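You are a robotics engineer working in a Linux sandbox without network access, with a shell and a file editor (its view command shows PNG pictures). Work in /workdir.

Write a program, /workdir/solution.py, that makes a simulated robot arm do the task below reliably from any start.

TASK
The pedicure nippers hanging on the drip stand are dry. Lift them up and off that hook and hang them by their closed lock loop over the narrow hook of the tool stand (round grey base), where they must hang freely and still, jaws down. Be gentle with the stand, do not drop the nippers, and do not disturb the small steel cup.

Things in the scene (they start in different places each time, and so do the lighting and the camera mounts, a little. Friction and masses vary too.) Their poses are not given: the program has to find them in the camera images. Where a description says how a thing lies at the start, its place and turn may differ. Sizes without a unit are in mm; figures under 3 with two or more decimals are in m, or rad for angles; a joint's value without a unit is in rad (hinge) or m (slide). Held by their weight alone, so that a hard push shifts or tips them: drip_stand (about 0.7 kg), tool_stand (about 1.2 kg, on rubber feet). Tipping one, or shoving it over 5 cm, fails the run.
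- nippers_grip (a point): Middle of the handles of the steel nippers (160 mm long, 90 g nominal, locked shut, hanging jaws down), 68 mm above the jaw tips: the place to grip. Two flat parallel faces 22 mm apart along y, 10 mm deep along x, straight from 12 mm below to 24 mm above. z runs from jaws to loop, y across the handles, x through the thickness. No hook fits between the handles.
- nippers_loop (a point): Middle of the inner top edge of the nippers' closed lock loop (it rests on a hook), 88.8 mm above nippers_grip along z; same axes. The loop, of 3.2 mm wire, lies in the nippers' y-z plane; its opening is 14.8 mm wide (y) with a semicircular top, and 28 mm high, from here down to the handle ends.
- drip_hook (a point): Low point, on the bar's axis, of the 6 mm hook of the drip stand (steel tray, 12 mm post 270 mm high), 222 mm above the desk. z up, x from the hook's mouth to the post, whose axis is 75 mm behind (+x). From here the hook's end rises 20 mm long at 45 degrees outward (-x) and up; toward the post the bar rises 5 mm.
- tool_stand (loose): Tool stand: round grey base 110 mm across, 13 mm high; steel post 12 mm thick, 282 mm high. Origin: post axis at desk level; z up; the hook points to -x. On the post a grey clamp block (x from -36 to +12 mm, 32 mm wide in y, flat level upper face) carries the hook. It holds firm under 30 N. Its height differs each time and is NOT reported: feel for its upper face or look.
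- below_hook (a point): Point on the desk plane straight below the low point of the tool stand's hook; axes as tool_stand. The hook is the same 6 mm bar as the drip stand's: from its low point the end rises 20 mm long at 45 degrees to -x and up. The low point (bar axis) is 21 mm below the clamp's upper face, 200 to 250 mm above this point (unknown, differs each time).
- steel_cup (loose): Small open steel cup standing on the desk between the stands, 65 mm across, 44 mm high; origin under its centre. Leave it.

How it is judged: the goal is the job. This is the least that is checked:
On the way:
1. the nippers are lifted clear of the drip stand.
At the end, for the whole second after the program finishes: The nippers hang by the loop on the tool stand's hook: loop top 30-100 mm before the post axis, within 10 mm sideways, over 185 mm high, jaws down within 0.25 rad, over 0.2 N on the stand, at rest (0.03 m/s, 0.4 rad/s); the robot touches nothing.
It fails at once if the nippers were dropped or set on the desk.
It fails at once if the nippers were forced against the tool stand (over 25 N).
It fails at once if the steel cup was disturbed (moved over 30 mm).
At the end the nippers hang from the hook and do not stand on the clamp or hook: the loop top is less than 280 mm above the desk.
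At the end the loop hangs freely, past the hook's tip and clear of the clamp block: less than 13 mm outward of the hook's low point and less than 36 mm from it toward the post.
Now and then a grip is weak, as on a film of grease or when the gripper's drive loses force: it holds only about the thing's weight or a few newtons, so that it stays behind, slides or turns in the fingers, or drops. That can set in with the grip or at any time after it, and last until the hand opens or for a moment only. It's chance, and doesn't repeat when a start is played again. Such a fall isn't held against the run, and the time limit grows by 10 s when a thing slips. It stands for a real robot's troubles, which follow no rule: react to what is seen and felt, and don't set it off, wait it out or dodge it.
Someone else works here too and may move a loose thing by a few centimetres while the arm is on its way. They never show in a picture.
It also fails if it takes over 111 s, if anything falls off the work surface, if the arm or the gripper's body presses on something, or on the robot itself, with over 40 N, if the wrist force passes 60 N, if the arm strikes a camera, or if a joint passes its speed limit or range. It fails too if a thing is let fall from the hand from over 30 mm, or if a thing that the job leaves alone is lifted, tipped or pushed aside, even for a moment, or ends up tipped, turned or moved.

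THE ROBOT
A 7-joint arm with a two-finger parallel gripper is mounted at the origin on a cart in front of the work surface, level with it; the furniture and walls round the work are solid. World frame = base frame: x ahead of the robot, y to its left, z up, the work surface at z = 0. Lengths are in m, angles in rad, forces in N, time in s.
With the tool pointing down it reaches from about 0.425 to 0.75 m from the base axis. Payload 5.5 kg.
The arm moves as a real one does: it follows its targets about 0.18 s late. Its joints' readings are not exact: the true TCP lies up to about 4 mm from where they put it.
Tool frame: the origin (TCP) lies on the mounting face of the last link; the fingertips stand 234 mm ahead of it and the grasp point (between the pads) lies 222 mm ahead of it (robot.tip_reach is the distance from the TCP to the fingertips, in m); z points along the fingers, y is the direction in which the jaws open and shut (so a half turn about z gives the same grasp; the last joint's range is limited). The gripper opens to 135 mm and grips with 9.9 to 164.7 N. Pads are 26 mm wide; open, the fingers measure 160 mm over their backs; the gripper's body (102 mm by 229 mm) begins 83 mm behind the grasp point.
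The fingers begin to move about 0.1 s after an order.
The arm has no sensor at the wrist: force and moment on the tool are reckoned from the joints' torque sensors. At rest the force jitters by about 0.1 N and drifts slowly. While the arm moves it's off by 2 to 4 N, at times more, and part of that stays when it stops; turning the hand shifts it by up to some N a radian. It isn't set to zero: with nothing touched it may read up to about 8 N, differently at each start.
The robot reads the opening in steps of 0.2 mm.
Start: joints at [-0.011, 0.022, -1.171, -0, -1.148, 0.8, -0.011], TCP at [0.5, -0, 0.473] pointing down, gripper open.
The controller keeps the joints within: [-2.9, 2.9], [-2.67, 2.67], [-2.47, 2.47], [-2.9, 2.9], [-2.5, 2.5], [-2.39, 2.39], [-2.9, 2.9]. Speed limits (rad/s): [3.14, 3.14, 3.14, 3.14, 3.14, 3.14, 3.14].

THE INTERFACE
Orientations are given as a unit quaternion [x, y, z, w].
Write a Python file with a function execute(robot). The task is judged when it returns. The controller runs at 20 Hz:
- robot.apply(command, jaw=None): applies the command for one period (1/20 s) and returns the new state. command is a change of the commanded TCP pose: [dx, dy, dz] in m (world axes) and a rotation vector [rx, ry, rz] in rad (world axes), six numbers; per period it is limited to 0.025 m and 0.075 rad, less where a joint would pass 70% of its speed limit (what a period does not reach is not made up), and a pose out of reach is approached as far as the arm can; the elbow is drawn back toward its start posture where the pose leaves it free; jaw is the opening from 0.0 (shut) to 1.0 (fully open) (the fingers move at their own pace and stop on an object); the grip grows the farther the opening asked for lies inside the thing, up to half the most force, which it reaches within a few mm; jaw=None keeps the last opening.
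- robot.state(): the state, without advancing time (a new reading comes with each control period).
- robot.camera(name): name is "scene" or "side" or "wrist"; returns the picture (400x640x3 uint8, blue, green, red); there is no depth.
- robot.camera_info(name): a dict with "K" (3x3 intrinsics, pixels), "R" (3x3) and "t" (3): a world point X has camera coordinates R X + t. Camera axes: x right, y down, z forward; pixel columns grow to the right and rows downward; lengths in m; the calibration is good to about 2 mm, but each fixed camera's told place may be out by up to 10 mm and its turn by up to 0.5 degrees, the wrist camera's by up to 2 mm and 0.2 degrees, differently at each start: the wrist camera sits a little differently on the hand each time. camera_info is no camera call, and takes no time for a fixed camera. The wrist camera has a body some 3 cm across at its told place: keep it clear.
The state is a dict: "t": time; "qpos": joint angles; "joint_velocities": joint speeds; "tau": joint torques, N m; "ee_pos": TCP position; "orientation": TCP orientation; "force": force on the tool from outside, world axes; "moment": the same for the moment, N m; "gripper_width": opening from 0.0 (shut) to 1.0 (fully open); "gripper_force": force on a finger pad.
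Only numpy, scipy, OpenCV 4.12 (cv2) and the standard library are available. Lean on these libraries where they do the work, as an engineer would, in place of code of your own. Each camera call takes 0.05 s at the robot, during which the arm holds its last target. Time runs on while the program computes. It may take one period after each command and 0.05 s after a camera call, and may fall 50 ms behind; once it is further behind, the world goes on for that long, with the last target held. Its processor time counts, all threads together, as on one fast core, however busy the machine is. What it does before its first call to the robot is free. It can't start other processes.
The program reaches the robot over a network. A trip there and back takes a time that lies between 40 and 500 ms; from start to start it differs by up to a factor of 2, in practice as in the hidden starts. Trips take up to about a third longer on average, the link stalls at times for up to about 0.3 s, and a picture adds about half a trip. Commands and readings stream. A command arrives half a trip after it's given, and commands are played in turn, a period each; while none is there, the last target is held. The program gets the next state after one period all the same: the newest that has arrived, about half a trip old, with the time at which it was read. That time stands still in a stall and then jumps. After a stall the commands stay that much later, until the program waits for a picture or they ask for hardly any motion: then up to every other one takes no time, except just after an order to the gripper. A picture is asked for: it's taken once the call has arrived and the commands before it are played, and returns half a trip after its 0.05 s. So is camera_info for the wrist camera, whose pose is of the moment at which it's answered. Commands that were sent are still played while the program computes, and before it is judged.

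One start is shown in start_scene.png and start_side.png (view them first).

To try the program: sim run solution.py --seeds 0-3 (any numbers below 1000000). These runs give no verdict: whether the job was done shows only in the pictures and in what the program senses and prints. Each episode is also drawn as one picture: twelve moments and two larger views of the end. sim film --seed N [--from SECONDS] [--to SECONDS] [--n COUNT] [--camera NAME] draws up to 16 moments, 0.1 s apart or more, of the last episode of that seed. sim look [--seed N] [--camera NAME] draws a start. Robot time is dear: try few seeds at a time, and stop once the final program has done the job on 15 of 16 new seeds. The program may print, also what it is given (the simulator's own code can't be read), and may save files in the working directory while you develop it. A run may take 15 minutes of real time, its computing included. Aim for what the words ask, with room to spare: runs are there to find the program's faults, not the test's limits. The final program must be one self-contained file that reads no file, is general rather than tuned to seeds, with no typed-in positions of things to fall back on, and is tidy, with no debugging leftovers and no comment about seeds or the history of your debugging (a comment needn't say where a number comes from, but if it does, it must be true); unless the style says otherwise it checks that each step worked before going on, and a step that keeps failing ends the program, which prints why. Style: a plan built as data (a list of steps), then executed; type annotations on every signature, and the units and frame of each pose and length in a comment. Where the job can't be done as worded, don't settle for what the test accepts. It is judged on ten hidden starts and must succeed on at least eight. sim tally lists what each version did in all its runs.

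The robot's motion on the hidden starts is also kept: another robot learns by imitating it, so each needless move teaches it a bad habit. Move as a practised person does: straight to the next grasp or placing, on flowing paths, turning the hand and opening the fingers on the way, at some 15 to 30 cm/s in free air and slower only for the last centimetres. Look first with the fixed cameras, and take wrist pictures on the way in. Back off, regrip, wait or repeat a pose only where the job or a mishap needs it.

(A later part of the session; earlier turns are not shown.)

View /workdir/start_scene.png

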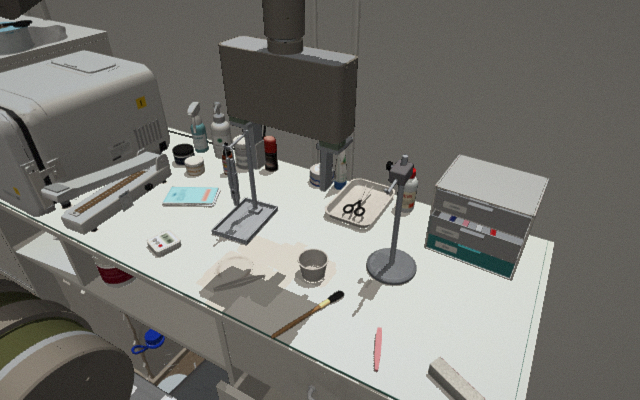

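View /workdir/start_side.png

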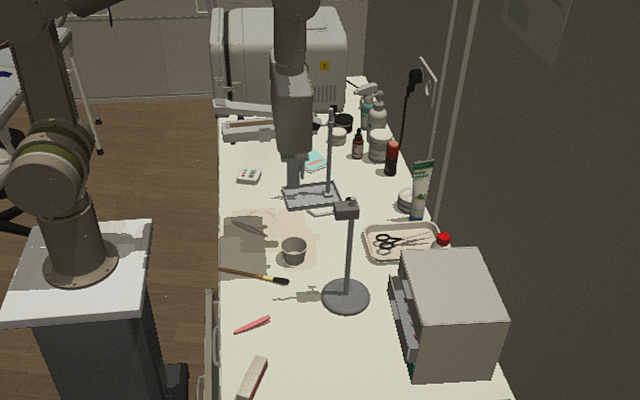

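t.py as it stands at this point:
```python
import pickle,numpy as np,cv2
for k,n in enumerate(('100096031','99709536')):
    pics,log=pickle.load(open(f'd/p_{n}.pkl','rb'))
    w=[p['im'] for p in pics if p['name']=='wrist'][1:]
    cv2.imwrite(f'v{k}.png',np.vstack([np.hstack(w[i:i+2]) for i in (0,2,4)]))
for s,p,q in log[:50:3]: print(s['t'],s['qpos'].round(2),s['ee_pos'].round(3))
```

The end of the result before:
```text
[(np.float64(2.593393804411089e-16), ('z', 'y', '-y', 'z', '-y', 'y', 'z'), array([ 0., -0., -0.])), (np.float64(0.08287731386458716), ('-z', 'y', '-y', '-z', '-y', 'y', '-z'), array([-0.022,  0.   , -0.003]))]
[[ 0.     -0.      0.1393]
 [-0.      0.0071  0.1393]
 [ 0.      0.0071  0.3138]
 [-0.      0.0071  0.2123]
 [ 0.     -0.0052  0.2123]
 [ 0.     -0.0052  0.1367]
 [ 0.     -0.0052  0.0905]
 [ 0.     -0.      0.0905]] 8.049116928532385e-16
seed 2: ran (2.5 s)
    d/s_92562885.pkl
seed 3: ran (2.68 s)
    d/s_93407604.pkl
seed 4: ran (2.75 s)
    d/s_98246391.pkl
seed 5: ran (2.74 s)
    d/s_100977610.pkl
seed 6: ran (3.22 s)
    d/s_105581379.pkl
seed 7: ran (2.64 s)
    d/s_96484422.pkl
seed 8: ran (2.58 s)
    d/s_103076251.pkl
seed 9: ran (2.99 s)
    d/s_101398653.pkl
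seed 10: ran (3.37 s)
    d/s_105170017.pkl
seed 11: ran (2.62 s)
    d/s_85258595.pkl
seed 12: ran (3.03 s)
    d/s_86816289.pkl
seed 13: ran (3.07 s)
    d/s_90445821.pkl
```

```bash
cd /workdir; i=0; for n in 100096031 99709536 92562885 93407604 98246391 100977610 105581379 96484422 103076251 101398653 105170017 85258595 86816289 90445821; do mv d/s_$n.pkl d/s$i.pkl; i=$((i+1)); done; mv d/p_100096031.pkl d/p0.pkl; mv d/p_99709536.pkl d/p1.pkl; ls d
cat > t.py <<'E'
import pickle,numpy as np,cv2
o=[]
for k in range(2,14):
    d=pickle.load(open(f'd/s{k}.pkl','rb'))
    o.append(np.hstack([d['scene'][90:340,190:480],d['side'][90:340,250:410]]))
cv2.imwrite('v.png',cv2.resize(np.vstack([np.hstack(o[i:i+3]) for i in range(0,12,3)]),None,fx=1.4,fy=1.4,interpolation=cv2.INTER_CUBIC))
E
python3 t.py
```

View /workdir/v.png

```text
kin.pkl
p0.pkl
p1.pkl
s0.pkl
s1.pkl
s10.pkl
s11.pkl
s12.pkl
s13.pkl
s2.pkl
s3.pkl
s4.pkl
s5.pkl
s6.pkl
s7.pkl
s8.pkl
s9.pkl
```

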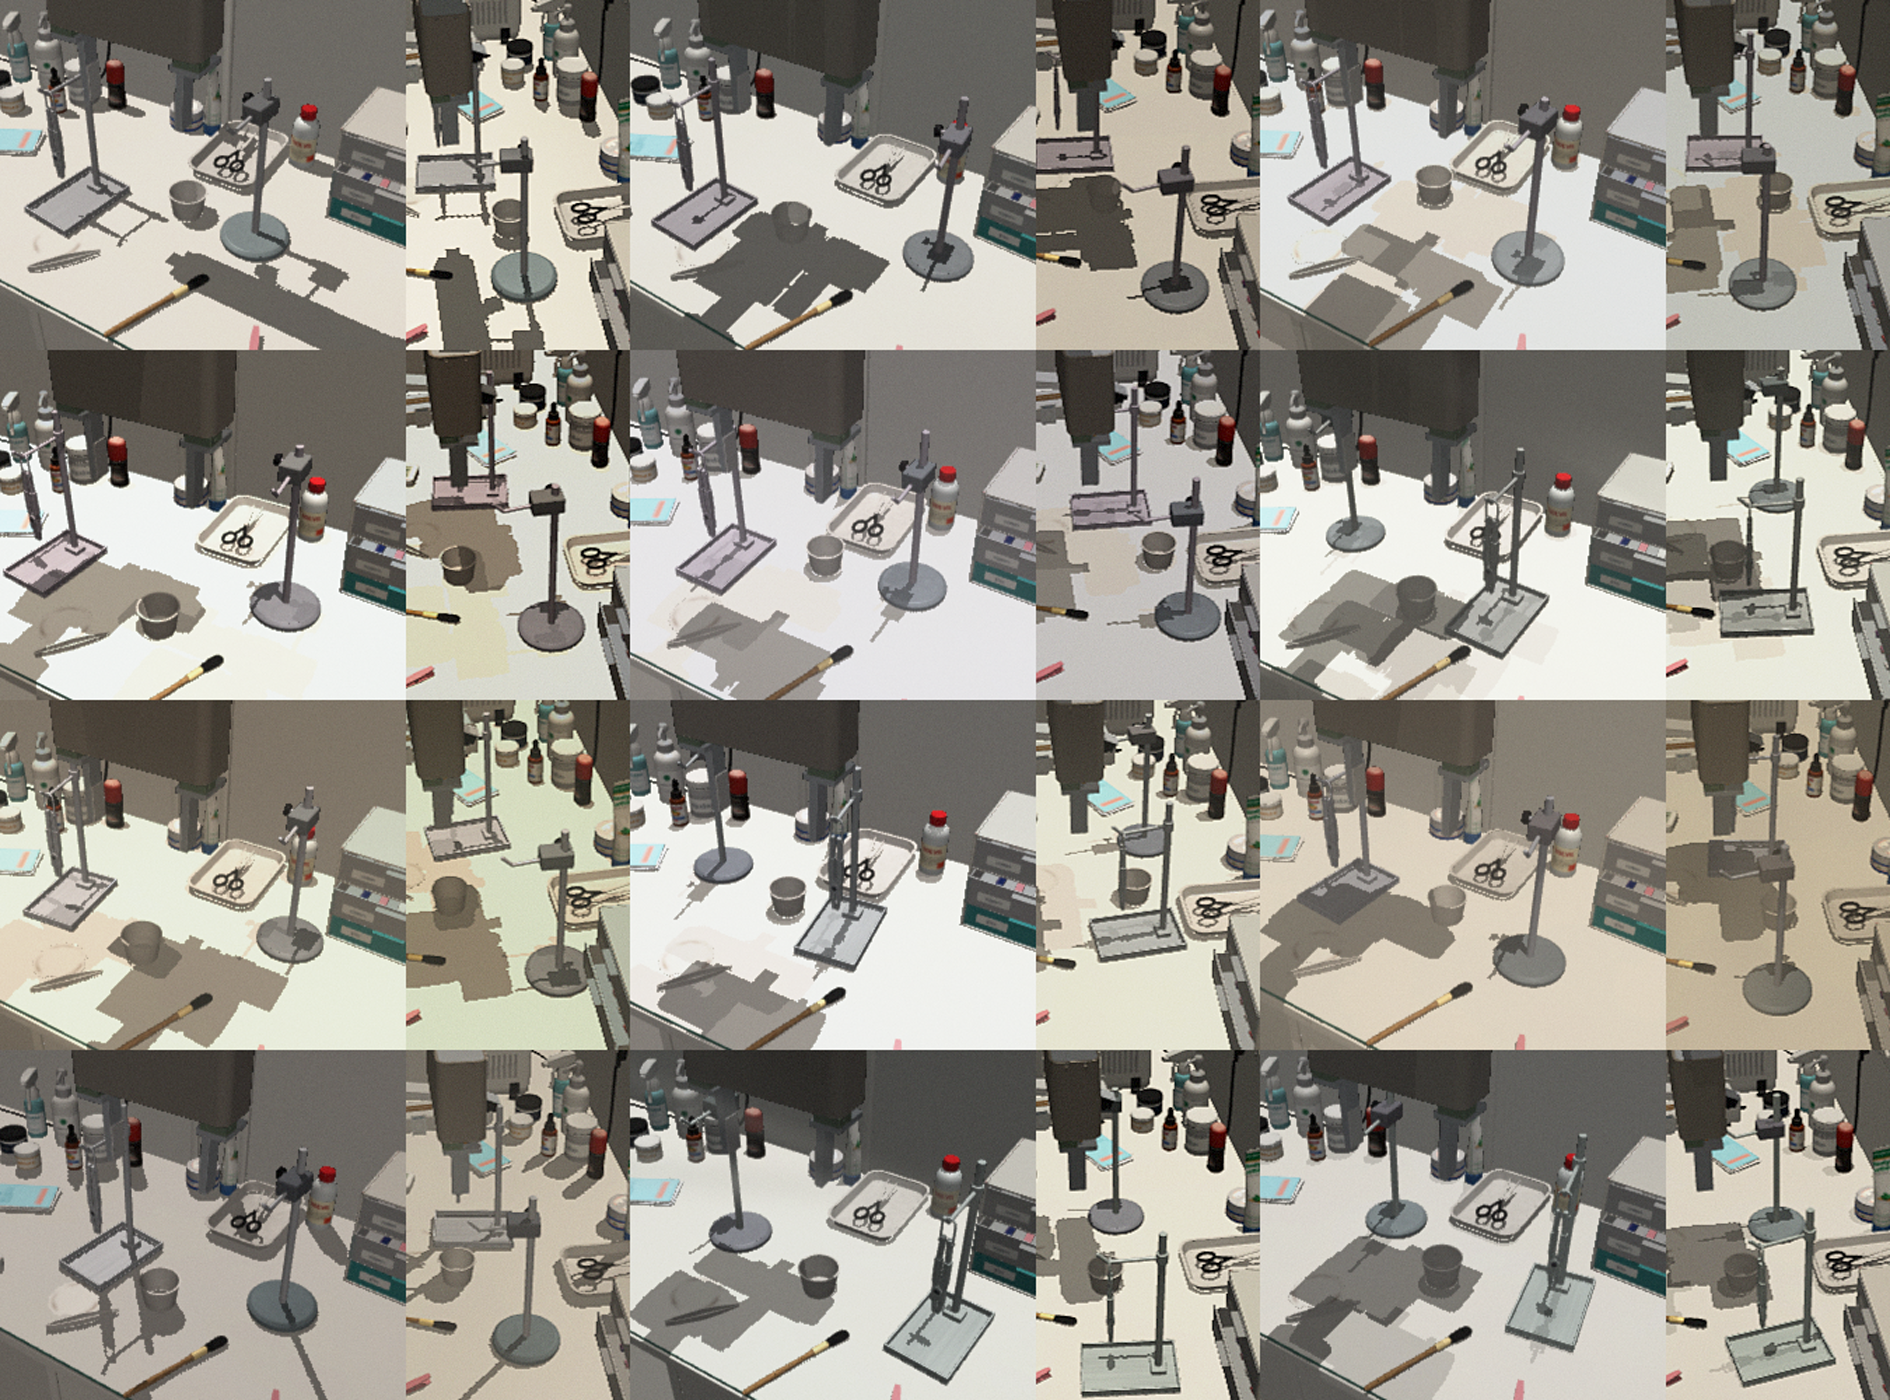

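```bash
cd /workdir; cat > kin.py <<'E'
import pickle,numpy as np,cv2
from scipy.spatial.transform import Rotation as Ro
AX,L,_=pickle.load(open('d/kin.pkl','rb'));AX=np.array(AX,float)
Q0=np.array([-0.0114,0.022,-1.171,0,-1.148,0.8,-0.0114]);LIM=np.array([2.9,2.67,2.47,2.9,2.5,2.39,2.9])
def fk(q):
    R=np.eye(3);p=L[0].copy();o=[];a=[]
    for i in range(7):
        o.append(p.copy());a.append(R@AX[i]);R=R@cv2.Rodrigues(AX[i]*q[i])[0];p=p+R@L[i+1]
    o=np.array(o);a=np.array(a)
    return p,R,np.vstack([np.cross(a,p-o).T,a.T]),o
def ik(q,p,R,g):
    q=q.copy()
    for it in range(4):
        pp,RR,J,_=fk(q);e=np.r_[p-pp,Ro.from_matrix(R@RR.T).as_rotvec()]
        Ji=J.T@np.linalg.inv(J@J.T+1e-5*np.eye(6))
        q+=Ji@e+(it==0)*g*(np.eye(7)-Ji@J)@(Q0-q);q=np.clip(q,-LIM,LIM)
    return q
def ori(yaw,tilt): return Ro.from_euler('z',yaw)*Ro.from_euler('y',np.pi-np.radians(tilt))
def path(wps,g=.05,n=30):
    q=Q0.copy();a=np.array([.5,0,.25,0,0]);out=[]
    for b in wps:
        b=np.array(b,float);mx=0
        for u in np.linspace(0,1,n+1)[1:]:
            w=a+(b-a)*u;R=ori(*w[3:]).as_matrix();qn=ik(q,w[:3]-R[:,2]*.222,R,g);mx=max(mx,abs(qn-q).max());q=qn
        a=b;print('  ',b.round(2),q.round(2),'max rate %.2f'%(mx*20),'j6',fk(q)[3][5].round(2))
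if __name__=='__main__':
    pics,log=pickle.load(open('d/p0.pkl','rb'))
    for g in (0,.02,.05,.1,.3,.6):
        q=Q0.copy()
        for s,p,r in log[:37]: q=ik(q,s['ee_pos'],Ro.from_quat(s['orientation']).as_matrix(),g)
        print(g,q.round(2),s['qpos'].round(2))
    for t in (40,45,52):
      for x,y1,y2 in ((.5,0,0),(.5,-.25,.25),(.5,.25,-.25),(.56,0,0)):
        print(t,x,y1,y2);path([(x-.06,.15,.27,y1,t),(x-.04,.15,.16,y1,t),(x,.15,.136,y1,t),(x-.04,.15,.16,y1,t),(x-.06,-.17,.3,y2,t),(x-.04,-.17,.16,y2,t),(x,-.17,.14,y2,t)],.3)
E
python3 kin.py
```

```text
0 [-0.06 -1.02 -1.99  0.04 -1.34  0.14 -0.05] [-0.06 -1.02 -1.99  0.03 -1.34  0.14 -0.05]
0.02 [-0.06 -1.02 -1.99  0.03 -1.34  0.14 -0.05] [-0.06 -1.02 -1.99  0.03 -1.34  0.14 -0.05]
0.05 [-0.06 -1.03 -1.99  0.03 -1.33  0.15 -0.05] [-0.06 -1.02 -1.99  0.03 -1.34  0.14 -0.05]
0.1 [-0.06 -1.03 -1.99  0.03 -1.33  0.15 -0.05] [-0.06 -1.02 -1.99  0.03 -1.34  0.14 -0.05]
0.3 [-0.06 -1.03 -2.    0.03 -1.33  0.16 -0.05] [-0.06 -1.02 -1.99  0.03 -1.34  0.14 -0.05]
0.6 [-0.06 -1.03 -2.    0.03 -1.33  0.16 -0.05] [-0.06 -1.02 -1.99  0.03 -1.34  0.14 -0.05]
40 0.5 0 0
   [ 0.44  0.15  0.27  0.   40.  ] [ 0.95 -0.89 -2.03 -0.55 -1.23  0.32  0.83] max rate 1.31 j6 [0.18 0.15 0.58]
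   [ 0.46  0.15  0.16  0.   40.  ] [ 0.86 -0.92 -2.29 -0.53 -1.12  0.19  0.88] max rate 0.24 j6 [0.2  0.15 0.47]
   [ 0.5   0.15  0.14  0.   40.  ] [ 0.72 -0.79 -2.28 -0.49 -1.01  0.13  0.81] max rate 0.11 j6 [0.24 0.15 0.44]
   [ 0.46  0.15  0.16  0.   40.  ] [ 0.86 -0.92 -2.29 -0.53 -1.12  0.19  0.88] max rate 0.10 j6 [0.2  0.15 0.47]
   [ 0.44 -0.17  0.3   0.   40.  ] [-1.09 -0.85 -1.93  0.61 -1.21  0.46 -0.9 ] max rate 2.05 j6 [ 0.18 -0.17  0.61]
   [ 0.46 -0.17  0.16  0.   40.  ] [-0.99 -0.89 -2.25  0.58 -1.13  0.26 -0.99] max rate 0.24 j6 [ 0.2  -0.17  0.47]
   [ 0.5  -0.17  0.14  0.   40.  ] [-0.85 -0.77 -2.23  0.54 -1.02  0.2  -0.92] max rate 0.11 j6 [ 0.24 -0.17  0.45]
40 0.5 -0.25 0.25
   [ 0.44  0.15  0.27 -0.25 40.  ] [ 1.1  -0.7  -1.96 -0.68 -1.21  0.46  1.21] max rate 1.19 j6 [0.19 0.22 0.58]
   [ 0.46  0.15  0.16 -0.25 40.  ] [ 1.02 -0.7  -2.2  -0.67 -1.08  0.36  1.29] max rate 0.21 j6 [0.21 0.22 0.47]
   [ 0.5   0.15  0.14 -0.25 40.  ] [ 0.89 -0.6  -2.19 -0.66 -0.98  0.31  1.25] max rate 0.09 j6 [0.25 0.22 0.44]
   [ 0.46  0.15  0.16 -0.25 40.  ] [ 1.02 -0.7  -2.2  -0.67 -1.07  0.36  1.29] max rate 0.09 j6 [0.21 0.22 0.47]
   [ 0.44 -0.17  0.3   0.25 40.  ] [-1.21 -0.66 -1.84  0.71 -1.2   0.6  -1.23] max rate 3.15 j6 [ 0.19 -0.23  0.61]
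   [ 0.46 -0.17  0.16  0.25 40.  ] [-1.12 -0.66 -2.13  0.68 -1.11  0.41 -1.36] max rate 0.21 j6 [ 0.21 -0.23  0.47]
   [ 0.5  -0.17  0.14  0.25 40.  ] [-0.99 -0.56 -2.12  0.67 -1.01  0.36 -1.31] max rate 0.09 j6 [ 0.25 -0.23  0.45]
40 0.5 0.25 -0.25
   [ 0.44  0.15  0.27  0.25 40.  ] [ 0.5  -0.97 -2.02 -0.16 -1.27  0.14  0.22] max rate 0.75 j6 [0.19 0.09 0.58]
   [ 0.46  0.15  0.16  0.25 40.  ] [ 0.44 -0.99 -2.26 -0.13 -1.22 -0.05  0.2 ] max rate 0.19 j6 [0.21 0.09 0.47]
   [ 0.5   0.15  0.14  0.25 40.  ] [ 0.34 -0.84 -2.25 -0.07 -1.12 -0.09  0.11] max rate 0.10 j6 [0.25 0.09 0.44]
   [ 0.46  0.15  0.16  0.25 40.  ] [ 0.44 -0.98 -2.26 -0.13 -1.23 -0.05  0.2 ] max rate 0.10 j6 [0.21 0.09 0.47]
   [ 0.44 -0.17  0.3  -0.25 40.  ] [-0.71 -0.93 -1.94  0.29 -1.25  0.25 -0.39] max rate 0.95 j6 [ 0.19 -0.1   0.61]
   [ 0.46 -0.17  0.16 -0.25 40.  ] [-0.64 -0.98 -2.26  0.26 -1.2   0.02 -0.4 ] max rate 0.25 j6 [ 0.21 -0.1   0.47]
   [ 0.5  -0.17  0.14 -0.25 40.  ] [-0.51 -0.83 -2.24  0.19 -1.1  -0.04 -0.29] max rate 0.10 j6 [ 0.25 -0.1   0.45]
40 0.56 0 0
   [ 0.5   0.15  0.27  0.   40.  ] [ 0.72 -0.73 -1.95 -0.45 -1.13  0.24  0.68] max rate 0.88 j6 [0.24 0.15 0.58]
   [ 0.52  0.15  0.16  0.   40.  ] [ 0.67 -0.72 -2.19 -0.45 -1.    0.13  0.75] max rate 0.22 j6 [0.26 0.15 0.47]
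   [ 0.56  0.15  0.14  0.   40.  ] [ 0.58 -0.59 -2.16 -0.43 -0.91  0.08  0.71] max rate 0.10 j6 [0.3  0.15 0.44]
   [ 0.52  0.15  0.16  0.   40.  ] [ 0.67 -0.72 -2.19 -0.45 -1.    0.13  0.75] max rate 0.09 j6 [0.26 0.15 0.47]
   [ 0.5  -0.17  0.3   0.   40.  ] [-0.84 -0.7  -1.85  0.5  -1.12  0.37 -0.76] max rate 1.29 j6 [ 0.24 -0.17  0.61]
   [ 0.52 -0.17  0.16  0.   40.  ] [-0.78 -0.7  -2.15  0.51 -1.01  0.19 -0.85] max rate 0.22 j6 [ 0.26 -0.17  0.47]
   [ 0.56 -0.17  0.14  0.   40.  ] [-0.68 -0.57 -2.12  0.48 -0.92  0.15 -0.81] max rate 0.09 j6 [ 0.3  -0.17  0.45]
45 0.5 0 0
   [ 0.44  0.15  0.27  0.   45.  ] [ 1.11 -1.   -2.16 -0.69 -1.23  0.34  0.96] max rate 1.51 j6 [0.15 0.15 0.55]
   [ 0.46  0.15  0.16  0.   45.  ] [ 1.   -1.05 -2.42 -0.66 -1.11  0.22  1.01] max rate 0.26 j6 [0.17 0.15 0.44]
   [ 0.5   0.15  0.14  0.   45.  ] [ 0.83 -0.92 -2.42 -0.61 -0.97  0.16  0.95] max rate 0.13 j6 [0.21 0.15 0.42]
   [ 0.46  0.15  0.16  0.   45.  ] [ 1.   -1.05 -2.42 -0.66 -1.1   0.23  1.01] max rate 0.13 j6 [0.17 0.15 0.44]
   [ 0.44 -0.17  0.3   0.   45.  ] [-1.26 -0.98 -2.07  0.75 -1.18  0.53 -1.02] max rate 3.16 j6 [ 0.16 -0.17  0.59]
   [ 0.46 -0.17  0.16  0.   45.  ] [-1.15 -1.02 -2.37  0.71 -1.13  0.3  -1.12] max rate 0.23 j6 [ 0.18 -0.17  0.45]
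   [ 0.5  -0.17  0.14  0.   45.  ] [-0.96 -0.89 -2.37  0.66 -0.99  0.24 -1.05] max rate 0.14 j6 [ 0.22 -0.17  0.43]
45 0.5 -0.25 0.25
   [ 0.44  0.15  0.27 -0.25 45.  ] [ 1.23 -0.75 -2.06 -0.79 -1.21  0.49  1.32] max rate 1.33 j6 [0.16 0.22 0.55]
   [ 0.46  0.15  0.16 -0.25 45.  ] [ 1.13 -0.76 -2.3  -0.77 -1.06  0.4   1.42] max rate 0.21 j6 [0.18 0.22 0.44]
   [ 0.5   0.15  0.14 -0.25 45.  ] [ 0.99 -0.66 -2.3  -0.77 -0.94  0.35  1.39] max rate 0.10 j6 [0.22 0.22 0.42]
   [ 0.46  0.15  0.16 -0.25 45.  ] [ 1.13 -0.76 -2.31 -0.77 -1.05  0.41  1.42] max rate 0.10 j6 [0.18 0.22 0.44]
   [ 0.44 -0.17  0.3   0.25 45.  ] [-1.34 -0.72 -1.94  0.82 -1.19  0.63 -1.33] max rate 5.04 j6 [ 0.17 -0.24  0.59]
   [ 0.46 -0.17  0.16  0.25 45.  ] [-1.24 -0.71 -2.23  0.78 -1.1   0.45 -1.48] max rate 0.23 j6 [ 0.19 -0.24  0.45]
   [ 0.5  -0.17  0.14  0.25 45.  ] [-1.1  -0.61 -2.22  0.78 -0.98  0.4  -1.44] max rate 0.10 j6 [ 0.23 -0.24  0.43]
45 0.5 0.25 -0.25
   [ 0.44  0.15  0.27  0.25 45.  ] [ 0.59 -1.1  -2.13 -0.25 -1.29  0.08  0.3 ] max rate 1.13 j6 [0.16 0.08 0.55]
   [ 0.46  0.15  0.16  0.25 45.  ] [ 0.51 -1.12 -2.37 -0.2  -1.26 -0.12  0.27] max rate 0.21 j6 [0.18 0.08 0.44]
   [ 0.5   0.15  0.14  0.25 45.  ] [ 0.37 -0.96 -2.36 -0.1  -1.15 -0.18  0.15] max rate 0.12 j6 [0.22 0.08 0.42]
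   [ 0.46  0.15  0.16  0.25 45.  ] [ 0.51 -1.12 -2.37 -0.2  -1.26 -0.13  0.27] max rate 0.12 j6 [0.18 0.08 0.44]
   [ 0.44 -0.17  0.3  -0.25 45.  ] [-0.86 -1.09 -2.06  0.42 -1.23  0.26 -0.5 ] max rate 1.28 j6 [ 0.17 -0.1   0.59]
   [ 0.46 -0.17  0.16 -0.25 45.  ] [-0.76 -1.14 -2.38  0.38 -1.21 -0.01 -0.51] max rate 0.26 j6 [ 0.19 -0.1   0.45]
   [ 0.5  -0.17  0.14 -0.25 45.  ] [-0.58 -0.97 -2.36  0.27 -1.1  -0.09 -0.38] max rate 0.14 j6 [ 0.23 -0.1   0.43]
45 0.56 0 0
   [ 0.5   0.15  0.27  0.   45.  ] [ 0.83 -0.84 -2.08 -0.57 -1.12  0.23  0.8 ] max rate 1.04 j6 [0.21 0.15 0.55]
   [ 0.52  0.15  0.16  0.   45.  ] [ 0.76 -0.85 -2.33 -0.58 -0.96  0.14  0.87] max rate 0.27 j6 [0.23 0.15 0.44]
   [ 0.56  0.15  0.14  0.   45.  ] [ 0.65 -0.7  -2.31 -0.56 -0.84  0.1   0.84] max rate 0.10 j6 [0.27 0.15 0.42]
   [ 0.52  0.15  0.16  0.   45.  ] [ 0.76 -0.85 -2.33 -0.58 -0.95  0.15  0.87] max rate 0.11 j6 [0.23 0.15 0.44]
   [ 0.5  -0.17  0.3   0.   45.  ] [-0.96 -0.82 -1.99  0.62 -1.09  0.38 -0.86] max rate 1.69 j6 [ 0.22 -0.17  0.59]
   [ 0.52 -0.17  0.16  0.   45.  ] [-0.89 -0.82 -2.29  0.63 -0.97  0.22 -0.98] max rate 0.22 j6 [ 0.24 -0.17  0.45]
   [ 0.56 -0.17  0.14  0.   45.  ] [-0.76 -0.68 -2.26  0.61 -0.86  0.17 -0.94] max rate 0.11 j6 [ 0.28 -0.17  0.43]
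52 0.5 0 0
   [ 0.44  0.15  0.27  0.   52.  ] [ 1.36 -1.17 -2.34 -0.88 -1.23  0.42  1.13] max rate 1.79 j6 [0.12 0.15 0.51]
   [ 0.46  0.15  0.16  0.   52.  ] [ 1.25 -1.13 -2.47 -0.86 -1.28  0.13  1.25] max rate 0.31 j6 [0.14 0.15 0.44]
   [ 0.5   0.15  0.14  0.   52.  ] [ 1.03 -1.02 -2.47 -0.82 -1.11  0.06  1.19] max rate 0.19 j6 [0.18 0.15 0.43]
   [ 0.46  0.15  0.16  0.   52.  ] [ 1.25 -1.12 -2.47 -0.86 -1.29  0.13  1.26] max rate 0.17 j6 [0.14 0.15 0.44]
   [ 0.44 -0.17  0.3   0.   52.  ] [-1.57 -0.91 -2.08  0.95 -1.65  0.16 -1.25] max rate 10.02 j6 [ 0.13 -0.17  0.55]
   [ 0.46 -0.17  0.16  0.   52.  ] [-1.41 -1.12 -2.47  0.89 -1.29  0.27 -1.33] max rate 0.73 j6 [ 0.15 -0.17  0.43]
   [ 0.5  -0.17  0.14  0.   52.  ] [-1.17 -1.01 -2.47  0.85 -1.09  0.22 -1.26] max rate 0.20 j6 [ 0.19 -0.17  0.41]
52 0.5 -0.25 0.25
   [ 0.44  0.15  0.27 -0.25 52.  ] [ 1.39 -0.82 -2.2  -0.92 -1.2   0.54  1.47] max rate 1.54 j6 [0.13 0.23 0.51]
   [ 0.46  0.15  0.16 -0.25 52.  ] [ 1.29 -0.81 -2.43 -0.91 -1.05  0.46  1.59] max rate 0.18 j6 [0.15 0.23 0.4 ]
   [ 0.5   0.15  0.14 -0.25 52.  ] [ 1.12 -0.72 -2.44 -0.92 -0.9   0.42  1.57] max rate 0.12 j6 [0.19 0.23 0.38]
   [ 0.46  0.15  0.16 -0.25 52.  ] [ 1.28 -0.82 -2.44 -0.91 -1.03  0.47  1.59] max rate 0.12 j6 [0.15 0.23 0.4 ]
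   [ 0.44 -0.17  0.3   0.25 52.  ] [-1.53 -0.68 -1.99  0.95 -1.43  0.46 -1.49] max rate 16.30 j6 [ 0.14 -0.25  0.55]
   [ 0.46 -0.17  0.16  0.25 52.  ] [-1.4  -0.74 -2.34  0.9  -1.11  0.5  -1.64] max rate 0.57 j6 [ 0.16 -0.25  0.41]
   [ 0.5  -0.17  0.14  0.25 52.  ] [-1.24 -0.66 -2.35  0.92 -0.96  0.47 -1.61] max rate 0.12 j6 [ 0.2  -0.25  0.39]
52 0.5 0.25 -0.25
   [ 0.44  0.15  0.27  0.25 52.  ] [ 0.85 -1.33 -2.31 -0.47 -1.29  0.08  0.5 ] max rate 2.23 j6 [0.13 0.08 0.52]
   [ 0.46  0.15  0.16  0.25 52.  ] [ 0.7  -1.35 -2.47 -0.39 -1.34 -0.21  0.46] max rate 0.38 j6 [0.14 0.07 0.44]
   [ 0.5   0.15  0.14  0.25 52.  ] [ 0.46 -1.12 -2.47 -0.22 -1.22 -0.34  0.27] max rate 0.20 j6 [0.19 0.08 0.4 ]
   [ 0.46  0.15  0.16  0.25 52.  ] [ 0.7  -1.34 -2.47 -0.39 -1.34 -0.22  0.47] max rate 0.21 j6 [0.14 0.07 0.44]
   [ 0.44 -0.17  0.3  -0.25 52.  ] [-1.01 -1.51 -2.4   0.58 -0.84  0.67 -0.57] max rate 7.27 j6 [ 0.14 -0.09  0.55]
   [ 0.46 -0.17  0.16 -0.25 52.  ] [-1.05 -1.42 -2.47  0.62 -1.35 -0.02 -0.73] max rate 0.51 j6 [ 0.15 -0.08  0.45]
   [ 0.5  -0.17  0.14 -0.25 52.  ] [-0.75 -1.18 -2.47  0.46 -1.17 -0.17 -0.58] max rate 0.30 j6 [ 0.19 -0.09  0.42]
52 0.56 0 0
   [ 0.5   0.15  0.27  0.   52.  ] [ 1.   -1.   -2.27 -0.75 -1.08  0.26  0.97] max rate 1.21 j6 [0.18 0.15 0.51]
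   [ 0.52  0.15  0.16  0.   52.  ] [ 0.91 -1.   -2.47 -0.77 -0.96  0.15  1.07] max rate 0.38 j6 [0.2  0.15 0.43]
   [ 0.56  0.15  0.14  0.   52.  ] [ 0.75 -0.85 -2.47 -0.76 -0.79  0.11  1.06] max rate 0.16 j6 [0.24 0.15 0.4 ]
   [ 0.52  0.15  0.16  0.   52.  ] [ 0.91 -1.   -2.47 -0.77 -0.96  0.15  1.08] max rate 0.14 j6 [0.2  0.15 0.43]
   [ 0.5  -0.17  0.3   0.   52.  ] [-1.13 -1.01 -2.19  0.8  -1.    0.49 -1.  ] max rate 2.89 j6 [ 0.19 -0.17  0.55]
   [ 0.52 -0.17  0.16  0.   52.  ] [-1.04 -1.   -2.47  0.81 -0.93  0.3  -1.16] max rate 0.20 j6 [ 0.21 -0.17  0.42]
   [ 0.56 -0.17  0.14  0.   52.  ] [-0.88 -0.84 -2.46  0.8  -0.76  0.25 -1.13] max rate 0.13 j6 [ 0.25 -0.17  0.39]
```

```bash
cd /workdir; cat > t.py <<'E'
import pickle,numpy as np,cv2
W=[[p['im'] for p in pickle.load(open(f'd/p{k}.pkl','rb'))[0] if p['name']=='wrist'][1:] for k in (0,1)]
def c(im,x,y,w=110,h=270): return cv2.resize(cv2.convertScaleAbs(im[y:y+h,x:x+w],alpha=2.2,beta=-60)[::-1,::-1],None,fx=4,fy=4,interpolation=cv2.INTER_CUBIC)
cv2.imwrite('v.png',np.hstack([c(W[0][1],280,0),c(W[1][5],245,0),c(W[1][0],75,10,140),c(W[0][1],50,30,140)]))
cv2.imwrite('v0.png',np.hstack([c(W[0][5],330,0),c(W[1][1],280,20),c(W[1][4],215,50),c(W[0][2],285,50)]))
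E
python3 t.py
```

View /workdir/v.png

View /workdir/v0.png

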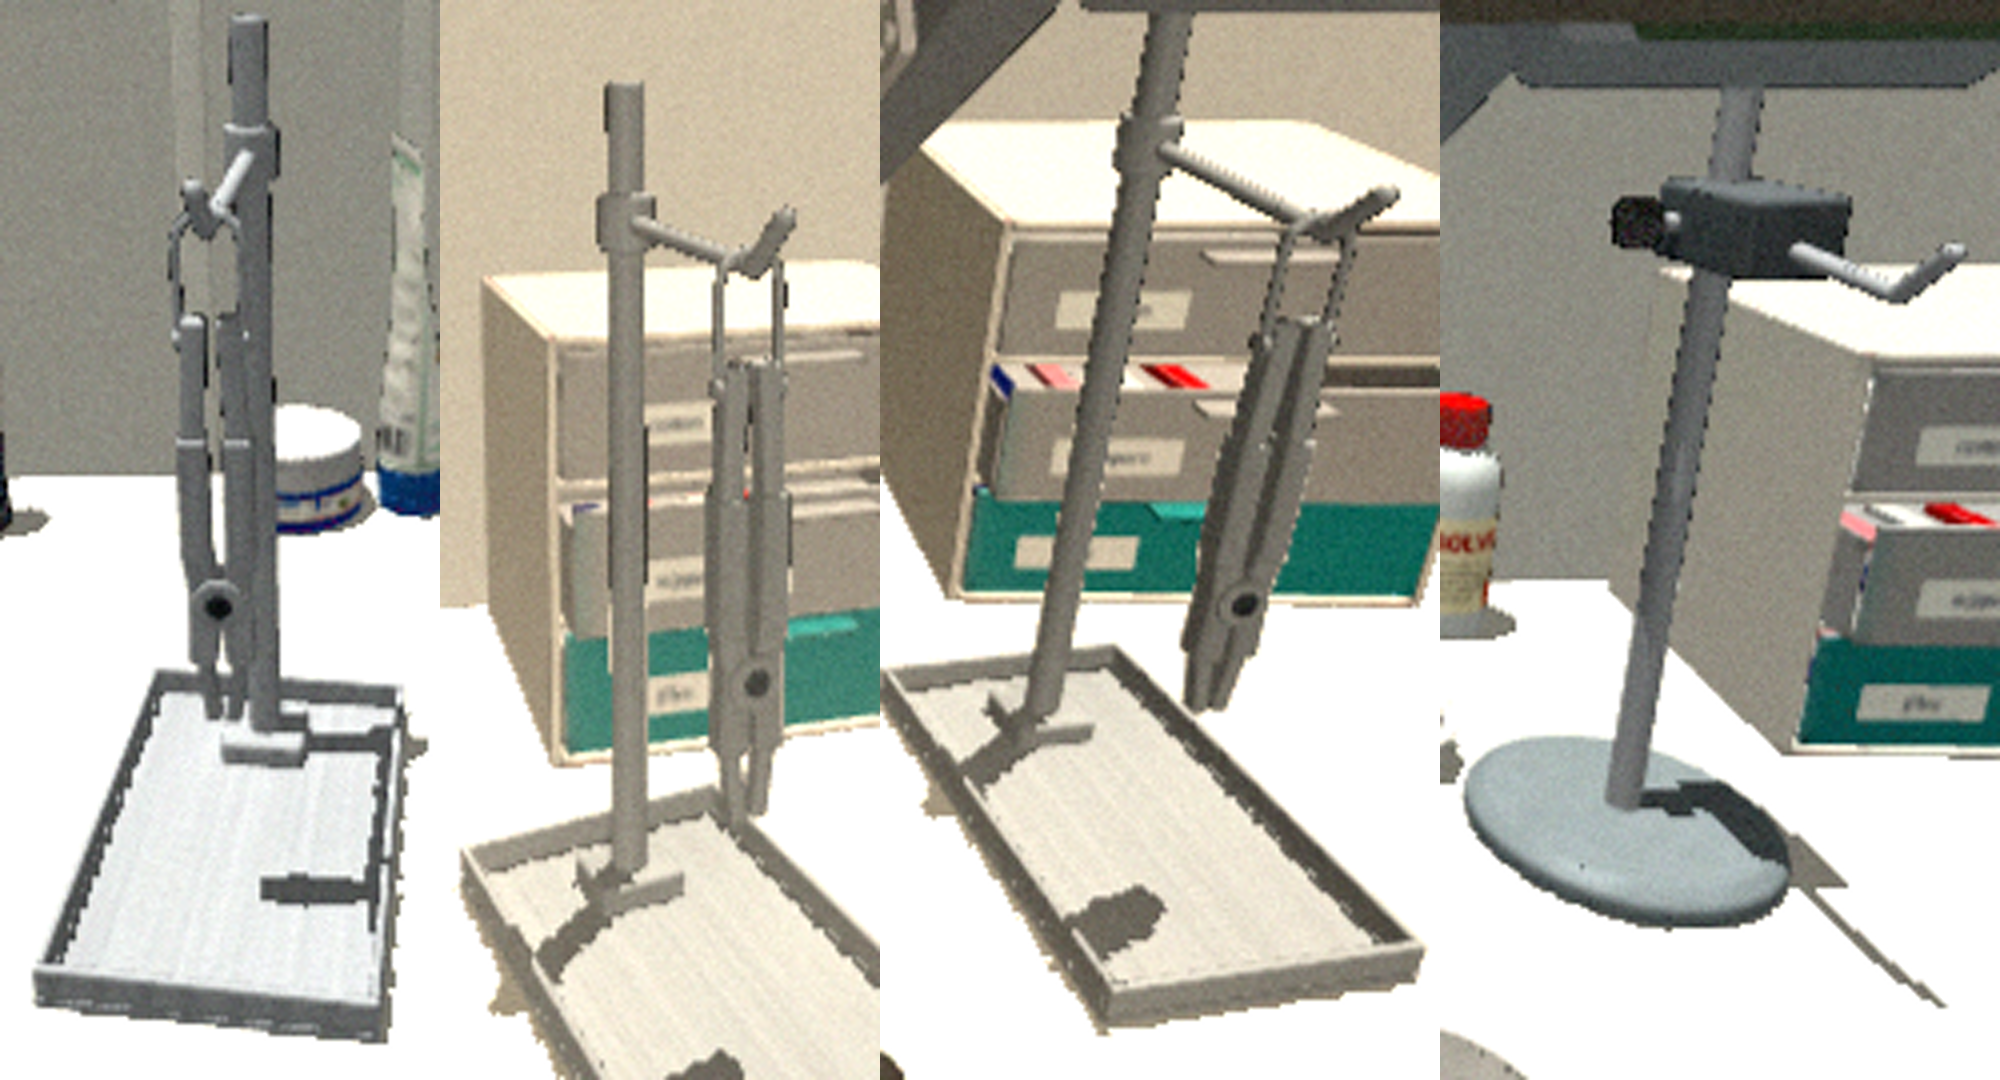

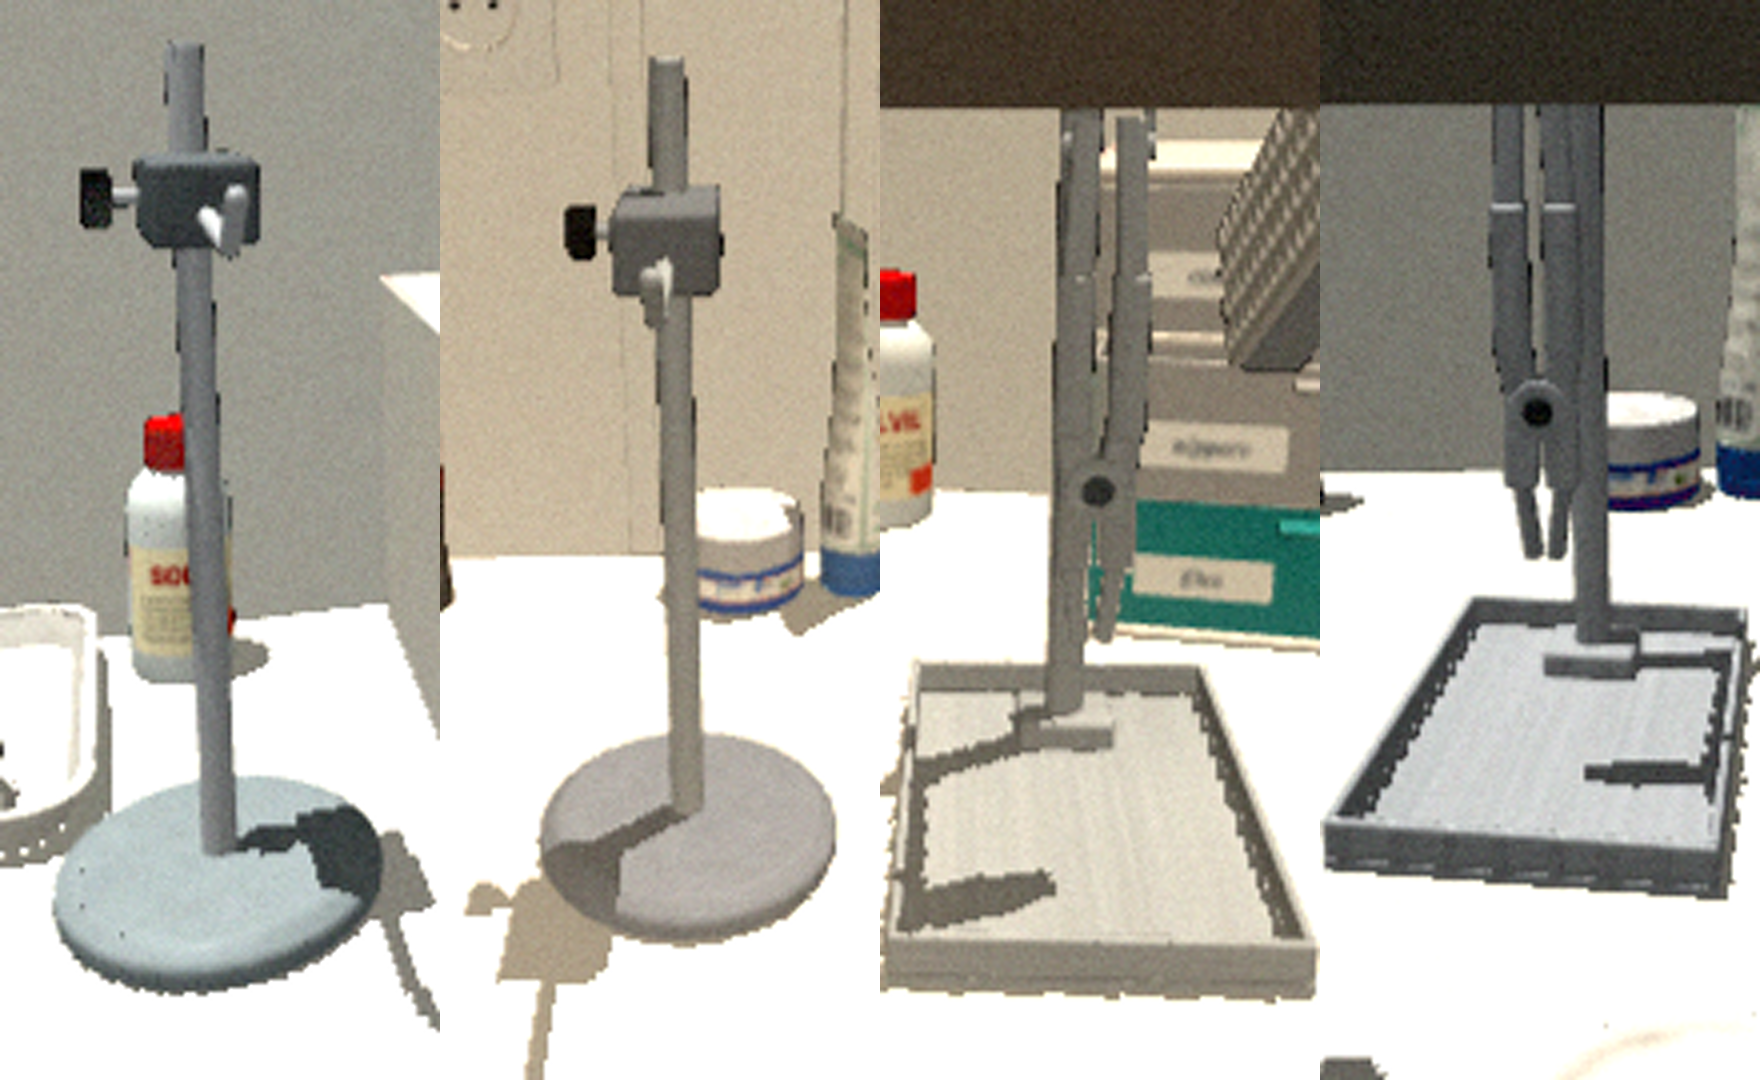

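```bash
cd /workdir; cat > t.py <<'E'
import pickle,numpy as np,cv2
np.set_printoptions(suppress=True)
W=[[p for p in pickle.load(open(f'd/p{k}.pkl','rb'))[0] if p['name']=='wrist'][1:] for k in (0,1)]
def ray(p,x0,y0,w,off,X,Y):
    u=x0+w-(X-off)/4-.5;v=y0+270-Y/4-.5;i=p['info'];r=i['R'].T@np.linalg.inv(i['K'])@[u,v,1];return -i['R'].T@i['t'],r/np.linalg.norm(r)
def tri(*rs):
    A=sum(np.eye(3)-np.outer(r,r) for c,r in rs);b=sum((np.eye(3)-np.outer(r,r))@c for c,r in rs);X=np.linalg.solve(A,b)
    return (X*1e3).round(1),[round(1e3*np.linalg.norm(np.cross(X-c,r)),1) for c,r in rs]
A=lambda X,Y:ray(W[1][5],245,0,110,440,X,Y);B=lambda X,Y:ray(W[1][0],75,10,140,880,X,Y);C=lambda X,Y:ray(W[1][4],215,50,110,880,X,Y)
print('pivot',tri(A(757,683),B(1244,604),C(1098,491)))
print('tip',tri(A(747,814),B(1207,708),C(1092,639)))
print('hooktip',tri(A(786,216),B(1386,196)));print('collar',tri(A(626,222),B(1148,145)))
print('hend',tri(A(750,364),B(1297,320)))
print('tray',tri(B(1108,992),C(884,944)),tri(B(1424,947),C(1316,940)),tri(B(1115,647),C(1200,667),A(716,787)),tri(B(882,670),C(915,662),A(462,851)))
A=lambda X,Y:ray(W[0][1],50,30,140,1440,X,Y);B=lambda X,Y:ray(W[0][5],330,0,110,0,X,Y)
print('knob',tri(A(1637,221),B(96,198)));print('tip',tri(A(1953,254),B(236,198)));print('low',tri(A(1897,293),B(230,243)));print('root',tri(A(1797,249),B(208,214)));print('foot',tri(A(1625,802),B(218,847)))
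from scipy.spatial.transform import Rotation as Ro
for p in W[0]+W[1]:
    s=p['state'];R=Ro.from_quat(s['orientation']).as_matrix();i=p['info'];print((R.T@(-i['R'].T@i['t']-s['ee_pos'])*1e3).round(2),Ro.from_matrix(i['R']@R).as_rotvec().round(4))
o=[cv2.resize(cv2.convertScaleAbs(np.hstack([d[215:300,170:260],d[215:300,435:545]]),alpha=1.8),None,fx=3,fy=3,interpolation=cv2.INTER_CUBIC) for d in [pickle.load(open(f'd/s{k}.pkl','rb'))['wrist'] for k in range(12)]]
cv2.imwrite('v.png',np.vstack([np.hstack(o[i:i+3]) for i in range(0,12,3)]))
E
python3 t.py
```

View /workdir/v.png

```text
pivot (array([ 537. , -241. ,  112.6]), [np.float64(0.9), np.float64(3.0), np.float64(3.5)])
tip (array([ 540.7, -240.9,   72.7]), [np.float64(0.7), np.float64(3.1), np.float64(3.5)])
hooktip (array([ 531.4, -244.8,  238.7]), [np.float64(0.6), np.float64(0.6)])
collar (array([ 620.9, -233. ,  228.6]), [np.float64(0.8), np.float64(0.8)])
hend (array([ 552.2, -245.3,  197. ]), [np.float64(0.9), np.float64(0.9)])
tray (array([ 489.5, -197.5,   15.3]), [np.float64(3.3), np.float64(3.3)]) (array([ 501.7, -294.1,   19.3]), [np.float64(2.3), np.float64(2.3)]) (array([ 645.2, -274.4,   17.2]), [np.float64(3.1), np.float64(3.4), np.float64(1.9)]) (array([ 635.1, -179.2,   15.4]), [np.float64(2.8), np.float64(2.8), np.float64(1.0)])
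knob (array([ 656.7, -104.1,  239.5]), [np.float64(3.4), np.float64(3.4)])
tip (array([ 567.4, -138.1,  245.6]), [np.float64(2.9), np.float64(2.9)])
low (array([ 582.6, -137.6,  232.1]), [np.float64(2.6), np.float64(2.6)])
root (array([ 622.8, -135.4,  236.5]), [np.float64(3.1), np.float64(3.1)])
foot (array([ 653.8, -134.2,   18.1]), [np.float64(3.6), np.float64(3.6)])
[ 83.03 -17.48  40.28] [ 0.2106  0.2101 -1.5598]
[ 82.9  -17.23  40.55] [ 0.2113  0.2109 -1.5593]
[ 82.83 -17.35  40.41] [ 0.2117  0.2096 -1.5611]
[ 83.62 -16.73  40.89] [ 0.2105  0.2102 -1.5615]
[ 83.14 -17.48  40.63] [ 0.2111  0.2104 -1.5603]
[ 82.5  -17.3   40.67] [ 0.2122  0.2122 -1.5602]
[ 83.03 -17.42  40.22] [ 0.2106  0.2097 -1.5599]
[ 82.95 -17.31  40.55] [ 0.2112  0.2108 -1.5595]
[ 82.85 -17.37  40.42] [ 0.2116  0.2097 -1.5611]
[ 83.4  -16.88  40.71] [ 0.2102  0.2103 -1.5608]
[ 83.15 -17.47  40.64] [ 0.2111  0.2104 -1.5603]
[ 82.78 -17.41  40.59] [ 0.2114  0.2115 -1.5601]
```

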